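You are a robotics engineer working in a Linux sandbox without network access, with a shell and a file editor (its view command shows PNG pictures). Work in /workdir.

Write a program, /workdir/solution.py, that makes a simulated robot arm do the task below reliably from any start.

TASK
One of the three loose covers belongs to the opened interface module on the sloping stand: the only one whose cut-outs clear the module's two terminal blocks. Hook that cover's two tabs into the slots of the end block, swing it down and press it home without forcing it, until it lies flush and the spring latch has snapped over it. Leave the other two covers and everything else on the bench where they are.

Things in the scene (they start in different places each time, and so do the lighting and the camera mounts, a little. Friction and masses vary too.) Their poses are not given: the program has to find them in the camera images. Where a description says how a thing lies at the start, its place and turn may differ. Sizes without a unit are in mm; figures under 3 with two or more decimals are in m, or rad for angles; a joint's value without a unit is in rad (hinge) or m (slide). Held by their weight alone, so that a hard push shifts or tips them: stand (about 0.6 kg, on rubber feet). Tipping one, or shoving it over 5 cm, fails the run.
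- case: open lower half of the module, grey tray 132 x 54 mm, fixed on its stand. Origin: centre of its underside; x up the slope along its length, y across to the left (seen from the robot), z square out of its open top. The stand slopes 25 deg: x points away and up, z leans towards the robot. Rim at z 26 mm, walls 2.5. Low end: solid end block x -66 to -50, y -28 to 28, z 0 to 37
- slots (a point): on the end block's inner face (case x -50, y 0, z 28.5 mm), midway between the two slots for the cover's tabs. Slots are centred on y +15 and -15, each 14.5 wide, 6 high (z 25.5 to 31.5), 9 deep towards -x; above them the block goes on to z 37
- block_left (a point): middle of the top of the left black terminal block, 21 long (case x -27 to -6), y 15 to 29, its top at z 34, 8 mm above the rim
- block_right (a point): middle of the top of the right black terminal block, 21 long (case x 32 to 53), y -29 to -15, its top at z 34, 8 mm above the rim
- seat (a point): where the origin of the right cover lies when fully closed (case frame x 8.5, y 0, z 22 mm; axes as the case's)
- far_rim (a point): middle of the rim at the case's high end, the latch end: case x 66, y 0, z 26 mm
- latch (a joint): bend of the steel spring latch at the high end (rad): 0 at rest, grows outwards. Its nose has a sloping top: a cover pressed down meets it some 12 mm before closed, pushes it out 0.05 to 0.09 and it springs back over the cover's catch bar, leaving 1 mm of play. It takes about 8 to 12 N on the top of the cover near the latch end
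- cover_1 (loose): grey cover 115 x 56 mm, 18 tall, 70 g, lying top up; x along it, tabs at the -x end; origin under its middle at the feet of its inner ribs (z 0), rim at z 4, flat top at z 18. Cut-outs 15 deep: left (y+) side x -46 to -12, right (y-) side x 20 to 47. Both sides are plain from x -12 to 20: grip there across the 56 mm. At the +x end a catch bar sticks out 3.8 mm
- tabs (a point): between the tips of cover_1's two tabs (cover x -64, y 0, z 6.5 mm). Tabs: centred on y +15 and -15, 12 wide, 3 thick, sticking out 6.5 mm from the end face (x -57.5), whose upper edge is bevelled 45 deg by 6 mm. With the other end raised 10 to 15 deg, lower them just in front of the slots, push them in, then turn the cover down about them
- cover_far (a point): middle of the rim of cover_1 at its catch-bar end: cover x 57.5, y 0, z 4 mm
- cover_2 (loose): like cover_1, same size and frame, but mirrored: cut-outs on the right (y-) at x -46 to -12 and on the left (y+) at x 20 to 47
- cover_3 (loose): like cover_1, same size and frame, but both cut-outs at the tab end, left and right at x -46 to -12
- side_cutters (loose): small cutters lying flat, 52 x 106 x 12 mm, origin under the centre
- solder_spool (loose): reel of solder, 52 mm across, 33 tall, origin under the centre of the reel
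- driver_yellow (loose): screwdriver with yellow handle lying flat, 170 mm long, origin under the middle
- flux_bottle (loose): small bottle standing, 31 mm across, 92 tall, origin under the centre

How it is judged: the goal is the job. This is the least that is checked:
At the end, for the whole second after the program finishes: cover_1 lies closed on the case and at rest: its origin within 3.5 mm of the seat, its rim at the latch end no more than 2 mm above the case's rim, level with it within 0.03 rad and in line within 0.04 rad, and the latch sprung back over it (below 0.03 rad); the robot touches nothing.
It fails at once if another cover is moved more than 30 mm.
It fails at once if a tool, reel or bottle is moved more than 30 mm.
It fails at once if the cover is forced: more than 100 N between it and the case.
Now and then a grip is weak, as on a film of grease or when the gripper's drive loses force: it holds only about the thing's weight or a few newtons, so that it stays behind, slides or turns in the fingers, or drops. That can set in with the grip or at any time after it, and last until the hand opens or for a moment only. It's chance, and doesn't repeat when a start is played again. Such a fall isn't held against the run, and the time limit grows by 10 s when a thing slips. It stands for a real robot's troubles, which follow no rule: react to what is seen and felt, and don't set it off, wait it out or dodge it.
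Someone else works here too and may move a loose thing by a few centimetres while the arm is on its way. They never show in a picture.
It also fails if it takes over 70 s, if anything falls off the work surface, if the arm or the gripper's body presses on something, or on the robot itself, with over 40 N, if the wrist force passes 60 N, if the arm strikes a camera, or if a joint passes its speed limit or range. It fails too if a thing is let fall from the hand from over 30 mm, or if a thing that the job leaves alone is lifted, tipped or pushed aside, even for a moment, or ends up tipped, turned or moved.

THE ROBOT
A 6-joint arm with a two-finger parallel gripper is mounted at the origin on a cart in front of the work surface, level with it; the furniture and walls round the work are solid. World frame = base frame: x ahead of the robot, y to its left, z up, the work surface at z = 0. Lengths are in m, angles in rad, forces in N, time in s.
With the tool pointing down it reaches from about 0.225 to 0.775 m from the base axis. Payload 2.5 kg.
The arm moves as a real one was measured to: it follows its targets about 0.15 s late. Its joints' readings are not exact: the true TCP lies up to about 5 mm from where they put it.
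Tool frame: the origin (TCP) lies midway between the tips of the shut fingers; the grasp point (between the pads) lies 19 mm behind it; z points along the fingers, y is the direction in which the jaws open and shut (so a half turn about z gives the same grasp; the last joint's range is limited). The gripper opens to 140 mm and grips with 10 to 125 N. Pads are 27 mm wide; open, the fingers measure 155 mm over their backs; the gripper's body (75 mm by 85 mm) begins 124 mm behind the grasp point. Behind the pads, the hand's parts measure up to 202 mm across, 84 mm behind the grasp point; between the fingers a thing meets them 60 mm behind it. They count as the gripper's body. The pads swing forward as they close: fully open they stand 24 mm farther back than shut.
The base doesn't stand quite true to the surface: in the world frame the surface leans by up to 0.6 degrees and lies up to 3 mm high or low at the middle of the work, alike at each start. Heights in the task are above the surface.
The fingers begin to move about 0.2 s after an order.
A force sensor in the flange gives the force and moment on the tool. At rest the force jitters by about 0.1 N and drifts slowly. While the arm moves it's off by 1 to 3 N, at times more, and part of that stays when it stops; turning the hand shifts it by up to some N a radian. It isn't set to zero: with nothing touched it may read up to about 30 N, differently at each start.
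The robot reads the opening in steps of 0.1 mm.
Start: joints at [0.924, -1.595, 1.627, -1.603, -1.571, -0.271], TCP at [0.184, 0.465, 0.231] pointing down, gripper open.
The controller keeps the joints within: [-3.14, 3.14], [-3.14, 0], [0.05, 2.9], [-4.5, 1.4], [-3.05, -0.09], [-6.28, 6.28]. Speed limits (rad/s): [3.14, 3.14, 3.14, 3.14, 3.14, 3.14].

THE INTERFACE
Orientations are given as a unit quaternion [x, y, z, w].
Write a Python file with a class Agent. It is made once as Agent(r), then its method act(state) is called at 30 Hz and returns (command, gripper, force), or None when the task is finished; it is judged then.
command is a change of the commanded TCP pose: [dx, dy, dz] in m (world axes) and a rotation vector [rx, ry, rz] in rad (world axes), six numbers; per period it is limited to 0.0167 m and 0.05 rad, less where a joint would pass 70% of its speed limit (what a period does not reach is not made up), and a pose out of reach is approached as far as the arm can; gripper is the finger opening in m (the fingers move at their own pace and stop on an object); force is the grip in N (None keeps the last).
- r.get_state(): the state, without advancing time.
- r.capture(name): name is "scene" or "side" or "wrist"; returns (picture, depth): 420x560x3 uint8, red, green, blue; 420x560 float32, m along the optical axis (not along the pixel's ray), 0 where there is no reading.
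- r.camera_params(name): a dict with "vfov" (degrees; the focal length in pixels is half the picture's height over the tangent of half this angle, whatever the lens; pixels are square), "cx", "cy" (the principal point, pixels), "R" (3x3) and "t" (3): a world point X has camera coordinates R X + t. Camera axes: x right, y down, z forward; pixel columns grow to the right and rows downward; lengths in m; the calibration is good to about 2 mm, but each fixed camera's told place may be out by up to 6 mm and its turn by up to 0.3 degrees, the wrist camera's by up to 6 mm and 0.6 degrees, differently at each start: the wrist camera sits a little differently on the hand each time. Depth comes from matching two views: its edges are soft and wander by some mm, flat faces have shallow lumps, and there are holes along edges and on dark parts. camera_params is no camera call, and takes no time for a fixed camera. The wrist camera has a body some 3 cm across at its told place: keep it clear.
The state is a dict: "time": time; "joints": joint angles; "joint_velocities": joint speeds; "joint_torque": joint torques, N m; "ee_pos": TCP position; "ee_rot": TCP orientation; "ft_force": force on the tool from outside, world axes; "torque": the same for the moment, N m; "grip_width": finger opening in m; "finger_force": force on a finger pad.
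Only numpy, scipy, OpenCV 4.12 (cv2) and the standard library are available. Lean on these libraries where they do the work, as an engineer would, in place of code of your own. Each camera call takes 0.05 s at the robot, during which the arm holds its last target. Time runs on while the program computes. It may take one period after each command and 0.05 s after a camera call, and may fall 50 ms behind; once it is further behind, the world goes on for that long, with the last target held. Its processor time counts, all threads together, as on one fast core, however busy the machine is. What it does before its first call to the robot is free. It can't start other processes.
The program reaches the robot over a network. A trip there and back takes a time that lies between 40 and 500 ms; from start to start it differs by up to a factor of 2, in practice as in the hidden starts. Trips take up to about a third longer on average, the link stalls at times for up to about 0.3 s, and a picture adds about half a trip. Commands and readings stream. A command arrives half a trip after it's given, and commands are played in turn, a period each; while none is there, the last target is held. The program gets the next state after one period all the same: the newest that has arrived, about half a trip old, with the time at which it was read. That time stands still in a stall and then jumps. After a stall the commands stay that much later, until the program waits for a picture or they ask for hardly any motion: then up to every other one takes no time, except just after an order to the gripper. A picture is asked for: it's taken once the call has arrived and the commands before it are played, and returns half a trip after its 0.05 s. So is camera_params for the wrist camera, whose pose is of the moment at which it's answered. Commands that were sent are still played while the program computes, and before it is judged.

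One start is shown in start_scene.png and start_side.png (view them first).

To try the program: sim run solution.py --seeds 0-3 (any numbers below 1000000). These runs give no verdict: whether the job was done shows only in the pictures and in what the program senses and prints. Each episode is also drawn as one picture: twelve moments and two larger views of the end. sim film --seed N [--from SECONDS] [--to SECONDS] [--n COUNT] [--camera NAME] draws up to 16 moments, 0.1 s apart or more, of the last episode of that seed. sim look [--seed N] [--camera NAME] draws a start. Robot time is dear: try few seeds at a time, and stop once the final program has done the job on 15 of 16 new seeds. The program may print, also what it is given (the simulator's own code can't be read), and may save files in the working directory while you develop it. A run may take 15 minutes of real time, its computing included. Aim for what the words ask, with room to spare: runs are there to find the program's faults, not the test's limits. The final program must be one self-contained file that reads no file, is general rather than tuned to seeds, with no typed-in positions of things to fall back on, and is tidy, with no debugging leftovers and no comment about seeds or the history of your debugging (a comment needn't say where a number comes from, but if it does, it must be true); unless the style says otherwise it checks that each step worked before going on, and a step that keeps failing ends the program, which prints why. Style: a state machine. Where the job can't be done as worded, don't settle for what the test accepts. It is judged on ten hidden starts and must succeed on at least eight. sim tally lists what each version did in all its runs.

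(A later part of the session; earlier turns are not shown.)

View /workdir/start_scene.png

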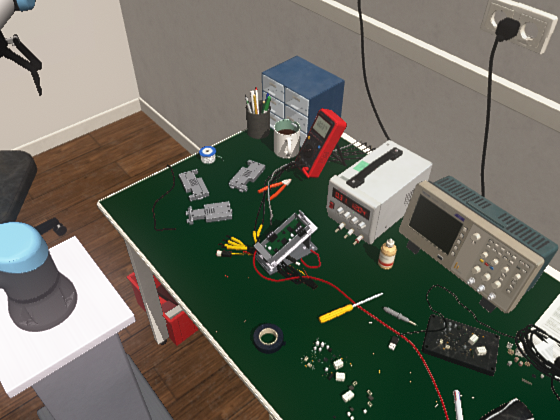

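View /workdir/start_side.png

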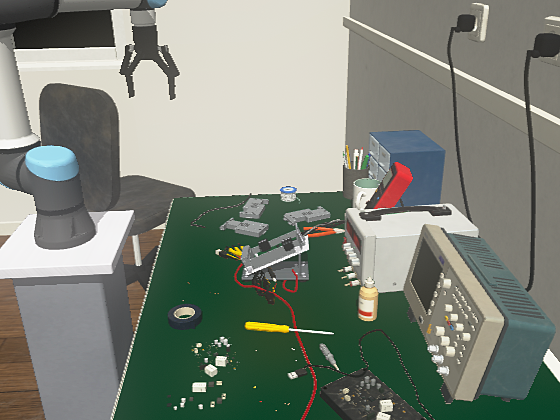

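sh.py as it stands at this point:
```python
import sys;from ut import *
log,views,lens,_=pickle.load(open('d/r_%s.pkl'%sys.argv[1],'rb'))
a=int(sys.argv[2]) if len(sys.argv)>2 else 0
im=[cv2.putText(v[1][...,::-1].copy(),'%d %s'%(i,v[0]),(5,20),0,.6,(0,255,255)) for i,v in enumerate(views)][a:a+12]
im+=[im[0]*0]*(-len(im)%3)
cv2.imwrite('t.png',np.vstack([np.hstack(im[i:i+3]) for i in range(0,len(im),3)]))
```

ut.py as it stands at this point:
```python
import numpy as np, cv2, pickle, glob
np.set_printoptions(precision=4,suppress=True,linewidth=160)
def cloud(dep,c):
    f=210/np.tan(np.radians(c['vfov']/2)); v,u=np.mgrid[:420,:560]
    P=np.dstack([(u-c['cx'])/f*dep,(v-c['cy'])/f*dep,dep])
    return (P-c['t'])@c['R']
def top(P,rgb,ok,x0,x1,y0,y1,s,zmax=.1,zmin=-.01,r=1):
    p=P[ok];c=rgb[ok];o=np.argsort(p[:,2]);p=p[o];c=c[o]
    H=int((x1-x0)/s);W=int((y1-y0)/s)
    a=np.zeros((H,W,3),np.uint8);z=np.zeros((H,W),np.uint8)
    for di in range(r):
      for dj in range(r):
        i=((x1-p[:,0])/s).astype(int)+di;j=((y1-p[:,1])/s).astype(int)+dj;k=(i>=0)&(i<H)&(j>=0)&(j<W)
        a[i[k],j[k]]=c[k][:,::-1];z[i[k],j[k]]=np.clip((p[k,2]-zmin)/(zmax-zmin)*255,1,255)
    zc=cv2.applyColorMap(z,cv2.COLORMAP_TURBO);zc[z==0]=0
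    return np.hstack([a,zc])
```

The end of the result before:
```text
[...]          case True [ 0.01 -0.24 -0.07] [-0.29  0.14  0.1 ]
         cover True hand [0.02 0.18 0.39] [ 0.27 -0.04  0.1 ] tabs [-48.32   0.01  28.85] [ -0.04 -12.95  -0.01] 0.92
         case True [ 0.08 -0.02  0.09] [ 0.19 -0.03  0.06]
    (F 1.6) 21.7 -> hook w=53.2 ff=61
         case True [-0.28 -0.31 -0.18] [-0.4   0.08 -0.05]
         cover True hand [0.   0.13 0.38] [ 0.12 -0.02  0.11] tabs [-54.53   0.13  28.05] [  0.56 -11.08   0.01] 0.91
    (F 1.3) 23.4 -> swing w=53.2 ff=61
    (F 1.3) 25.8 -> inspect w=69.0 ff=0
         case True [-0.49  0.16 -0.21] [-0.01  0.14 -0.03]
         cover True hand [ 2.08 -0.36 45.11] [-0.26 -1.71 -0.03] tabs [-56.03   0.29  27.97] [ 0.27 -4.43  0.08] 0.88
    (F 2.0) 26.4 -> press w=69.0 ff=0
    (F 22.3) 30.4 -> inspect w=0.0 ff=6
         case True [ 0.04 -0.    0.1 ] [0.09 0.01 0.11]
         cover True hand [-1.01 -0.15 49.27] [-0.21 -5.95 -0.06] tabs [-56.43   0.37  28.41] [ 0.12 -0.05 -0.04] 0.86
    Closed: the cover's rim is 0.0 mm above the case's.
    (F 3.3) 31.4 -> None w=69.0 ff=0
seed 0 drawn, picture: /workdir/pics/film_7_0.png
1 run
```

```bash
cd /workdir; python3 sh.py 2.561; cat > fl.py <<'E'
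import sys;from ut import *
np.set_printoptions(precision=2)
log,views,lens,_=pickle.load(open('d/r_%s.pkl'%sys.argv[1],'rb'))
for name in sys.argv[2:]:
  L=[l for l in log if l[0]==name]
  for n,st,T in L[::2]: print(n,'%.2f'%st['time'],T[:3,:3].T@(T[:3,3]-L[0][2][:3,3])*1000,T[:3,:3].T@(st['ee_pos']-L[0][2][:3,3])*1000,T[:3,:3].T@(st['ft_force']-L[0][1]['ft_force']),'%.1f %.0f'%(st['grip_width']*1000,st['finger_force']))
E
python3 fl.py 2.561 grasp press
```

View /workdir/t.png

View /workdir/pics/film_7_0.png

```text
grasp 10.62 [0. 0. 0.] [ 0.08 -0.09 -0.75] [0. 0. 0.] 69.0 0
grasp 10.90 [-0.41  0.37  4.02] [ 0.06 -0.05 -0.57] [ 0.15  0.17 -0.25] 69.0 0
grasp 10.97 [-0.95  0.91  9.71] [ 0.06 -0.05 -0.56] [-0.3  -0.02 -0.12] 69.0 0
grasp 11.03 [-1.31  1.31 13.74] [ 0.    0.02 -0.33] [-0.22 -0.12 -0.48] 69.0 0
grasp 11.10 [-1.36  1.36 15.25] [-0.23  0.29  1.3 ] [-0.93 -0.39 -0.05] 69.0 0
grasp 11.17 [-1.36  1.36 17.15] [-0.55  0.6   4.66] [ 0.43 -0.94  0.51] 69.0 0
grasp 11.24 [-1.36  1.36 19.04] [-0.9   0.91  9.24] [ 0.18 -0.16  1.01] 69.0 0
grasp 11.30 [-1.36  1.36 20.94] [-1.08  1.08 12.06] [-0.27 -0.56  0.26] 69.0 0
grasp 11.38 [-1.36  1.36 22.83] [-1.23  1.24 14.79] [-0.47 -0.25  0.39] 69.0 0
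grasp 11.43 [-1.36  1.36 24.73] [-1.3   1.31 16.62] [-0.06  0.34  1.02] 69.0 0
grasp 11.49 [-1.36  1.36 26.62] [-1.33  1.34 18.35] [ 0.28 -0.15  1.11] 69.0 0
grasp 11.57 [-1.36  1.36 28.52] [-1.35  1.36 20.52] [0.29 0.08 0.43] 69.0 0
grasp 11.63 [-1.36  1.36 30.41] [-1.37  1.36 22.42] [-0.33 -0.42 -0.66] 69.0 0
grasp 11.70 [-1.36  1.36 32.31] [-1.37  1.37 24.32] [-0.41 -0.03  0.27] 69.0 0
grasp 11.77 [-1.36  1.36 32.31] [-1.38  1.36 26.16] [-0.5  -0.15  0.31] 69.0 0
grasp 11.83 [-1.36  1.36 32.31] [-1.39  1.37 27.95] [-0.25 -0.1   0.63] 69.0 0
grasp 11.90 [-1.36  1.36 32.31] [-1.37  1.36 29.79] [-0.57  0.8   0.62] 69.0 0
grasp 11.97 [-1.36  1.36 32.31] [-1.34  1.31 31.2 ] [-0.01  0.4   0.93] 69.0 0
grasp 12.03 [-1.36  1.36 32.31] [-1.34  1.31 31.87] [-0.61  0.08  0.87] 69.0 0
grasp 12.10 [-1.36  1.36 32.31] [-1.35  1.33 32.14] [-0.37  0.02  0.71] 69.0 0
grasp 12.38 [-1.36  1.36 32.31] [-1.37  1.37 32.3 ] [0.23 0.17 0.37] 69.0 0
grasp 12.45 [-1.36  1.36 32.31] [-1.36  1.36 32.31] [-0.15  0.02  0.38] 69.0 0
grasp 12.52 [-1.36  1.36 32.31] [-1.36  1.36 32.31] [-0.13  0.28  0.71] 69.0 0
grasp 12.59 [-1.36  1.36 32.31] [-1.36  1.36 32.31] [ 0.11 -0.04  0.56] 69.0 0
grasp 12.65 [-1.36  1.36 32.31] [-1.36  1.36 32.31] [-0.06  0.27  0.42] 63.1 0
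grasp 12.72 [-1.36  1.36 32.31] [-1.52  1.74 31.77] [ 0.46 -0.33 -4.71] 53.2 61
grasp 12.78 [-1.36  1.36 32.31] [-1.51  1.72 31.82] [ 0.54 -0.34 -5.47] 53.2 61
grasp 12.84 [-1.36  1.36 32.31] [-1.51  1.71 31.82] [ 0.5  -0.19 -5.46] 53.2 61
grasp 12.93 [-1.36  1.36 32.31] [-1.52  1.71 31.82] [ 0.6  -0.27 -5.23] 53.2 61
press 26.44 [0. 0. 0.] [-0.53  0.02 -0.08] [0. 0. 0.] 69.0 0
press 26.73 [ 4.26 -0.02  1.83] [-0.55  0.01 -0.24] [-0.01 -0.04  0.01] 69.0 0
press 26.79 [11.91 -0.05  4.81] [-0.56 -0.   -0.22] [-0.46  0.06  0.19] 69.0 0
press 26.86 [21.3  -0.09  7.98] [-0.37 -0.06 -0.05] [-1.44  0.28 -0.37] 69.0 0
press 26.92 [30.3  -0.13 10.53] [ 1.02 -0.04  0.57] [-1.69 -0.6  -0.05] 69.0 0
press 26.92 [36.76 -0.16 12.08] [ 1.03 -0.04  0.55] [-1.69 -0.6  -0.02] 69.0 0
press 26.92 [39.1  -0.17 12.58] [ 1.04 -0.04  0.55] [-1.69 -0.6  -0.01] 69.0 0
press 27.12 [39.1  -0.17 12.58] [17.46  0.18  5.36] [ 1.32 -0.94  0.9 ] 32.0 0
press 27.20 [39.1  -0.17 12.58] [20.3  -0.03  6.43] [-0.01 -0.11 -0.32] 11.3 0
press 27.26 [39.1  -0.17 12.58] [21.41 -0.15  7.05] [-1.57 -0.87  0.52] 0.5 0
press 27.32 [39.1  -0.17 12.58] [25.4  -0.08  8.36] [-0.66 -1.57  0.44] 0.0 0
press 27.39 [39.1  -0.17 12.58] [31.1   0.04  9.94] [-0.12 -0.72  0.73] 0.0 0
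press 27.46 [39.1  -0.17 12.58] [35.48  0.   11.24] [ 0.57 -0.3  -0.06] 0.0 0
press 27.52 [39.1  -0.17 12.58] [37.63 -0.11 12.  ] [ 0.6  -0.81  0.31] 0.0 0
press 27.59 [39.1  -0.17 12.58] [38.5  -0.18 12.36] [-0.12 -0.9  -0.07] 0.0 0
press 27.66 [39.1  -0.17 12.58] [38.85 -0.19 12.51] [-0.35 -0.71  0.29] 0.0 0
press 27.73 [39.1  -0.17 13.03] [38.99 -0.18 12.57] [-0.58 -0.41  0.39] 0.0 0
press 27.79 [39.1  -0.17 16.08] [39.07 -0.17 12.58] [-0.48 -0.42  0.44] 0.0 0
press 27.86 [39.1  -0.17 19.89] [39.09 -0.17 12.59] [-0.46 -0.21  0.38] 0.0 0
press 27.92 [39.1  -0.17 21.58] [39.11 -0.17 12.62] [-0.41 -0.2   0.12] 0.0 0
press 28.00 [39.1  -0.17 22.1 ] [39.22 -0.13 13.58] [-0.26 -0.36 -0.42] 0.0 0
press 28.06 [39.1  -0.17 22.61] [39.25 -0.12 15.52] [ 0.7  -0.31 -0.11] 0.0 0
press 28.12 [39.1  -0.17 23.13] [39.14 -0.15 18.25] [ 0.   -1.14  0.13] 0.0 0
press 28.19 [39.1  -0.17 23.64] [39.04 -0.18 20.24] [-0.16 -0.02  0.5 ] 0.0 0
press 28.27 [39.1  -0.17 24.16] [39.11 -0.15 21.47] [-1.28 -0.49 -2.36] 0.0 1
press 28.32 [39.1  -0.17 24.67] [39.17 -0.11 21.99] [-1.05 -0.76 -3.05] 0.0 2
press 28.39 [39.1  -0.17 25.19] [39.24 -0.08 22.64] [-0.53 -0.74 -3.48] 0.0 2
press 28.42 [39.1  -0.17 25.7 ] [39.25 -0.08 22.85] [-0.81 -0.7  -4.25] 0.0 2
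press 28.42 [39.1  -0.17 25.96] [39.25 -0.08 22.85] [-0.81 -0.7  -4.25] 0.0 2
press 28.42 [39.1  -0.17 25.96] [39.25 -0.08 22.85] [-0.81 -0.7  -4.25] 0.0 2
press 28.42 [39.1  -0.17 25.96] [39.25 -0.08 22.85] [-0.81 -0.7  -4.25] 0.0 2
press 28.73 [39.1  -0.17 26.48] [39.4  -0.1  24.61] [ 0.66 -1.18 -1.98] 0.0 1
press 28.79 [39.1  -0.17 26.99] [39.41 -0.11 24.67] [ 0.84 -1.17 -2.13] 0.0 1
press 28.86 [39.1  -0.17 27.51] [39.42 -0.11 24.87] [ 0.82 -1.22 -1.82] -0.0 1
press 28.92 [39.1  -0.17 28.02] [39.42 -0.12 25.18] [ 1.1  -0.56 -1.41] -0.0 1
press 28.99 [39.1  -0.17 28.54] [39.44 -0.12 25.51] [ 1.61 -0.59 -1.74] -0.0 1
press 29.06 [39.1  -0.17 29.05] [39.46 -0.12 25.81] [ 1.32 -0.84 -1.69] -0.0 1
press 29.12 [39.1  -0.17 29.25] [39.35 -0.14 26.28] [ 0.77 -0.45 -0.2 ] -0.0 0
press 29.18 [39.1  -0.17 29.44] [39.14 -0.16 26.81] [-0.14 -0.06  0.24] -0.0 0
press 29.26 [39.1  -0.17 29.64] [39.11 -0.17 27.4 ] [-0.12 -0.35  0.26] -0.0 0
press 29.32 [39.1  -0.17 29.84] [39.1  -0.17 27.91] [ 0.6  -0.09 -0.  ] -0.0 0
press 29.39 [39.1  -0.17 30.03] [39.1  -0.17 28.43] [-0.41 -0.4   0.51] -0.0 0
press 29.47 [39.1  -0.17 30.23] [39.09 -0.17 28.88] [ 0.18 -0.58  0.2 ] -0.0 0
press 29.52 [39.1  -0.17 30.43] [39.09 -0.17 29.14] [-0.26 -0.57  0.51] -0.0 0
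press 29.58 [39.1  -0.17 30.62] [39.12 -0.15 29.33] [-1.17 -0.7  -2.44] -0.0 1
press 29.65 [39.1  -0.17 30.82] [39.17 -0.11 29.42] [-2.46 -1.19 -5.48] -0.0 3
press 29.73 [39.1  -0.17 31.02] [39.29 -0.06 29.49] [-2.53 -1.65 -8.19] -0.0 4
press 29.79 [39.1  -0.17 31.21] [39.43 -0.03 29.56] [ -3.07  -2.17 -10.31] -0.0 5
press 29.87 [39.1  -0.17 31.41] [39.59 -0.01 29.63] [ -2.92  -2.3  -12.99] 0.0 7
press 29.93 [39.1  -0.17 31.61] [39.71  0.01 29.68] [ -2.98  -2.73 -14.57] 0.0 8
press 29.98 [39.1  -0.17 31.11] [39.85  0.03 29.73] [ -2.57  -3.23 -16.62] 0.0 8
press 30.05 [39.1  -0.17 26.59] [40.01  0.06 29.79] [ -2.78  -3.33 -18.45] 0.0 9
press 30.12 [39.1  -0.17 18.99] [40.19  0.09 29.85] [ -2.78  -3.54 -21.09] 0.0 11
press 30.15 [39.1  -0.17 10.72] [40.25  0.1  29.87] [ -2.65  -3.24 -21.87] 0.0 11
press 30.15 [39.1  -0.17  4.4 ] [40.25  0.1  29.87] [ -2.65  -3.24 -21.87] 0.0 11
press 30.15 [39.1  -0.17  2.05] [40.25  0.1  29.87] [ -2.65  -3.24 -21.87] 0.0 11
```

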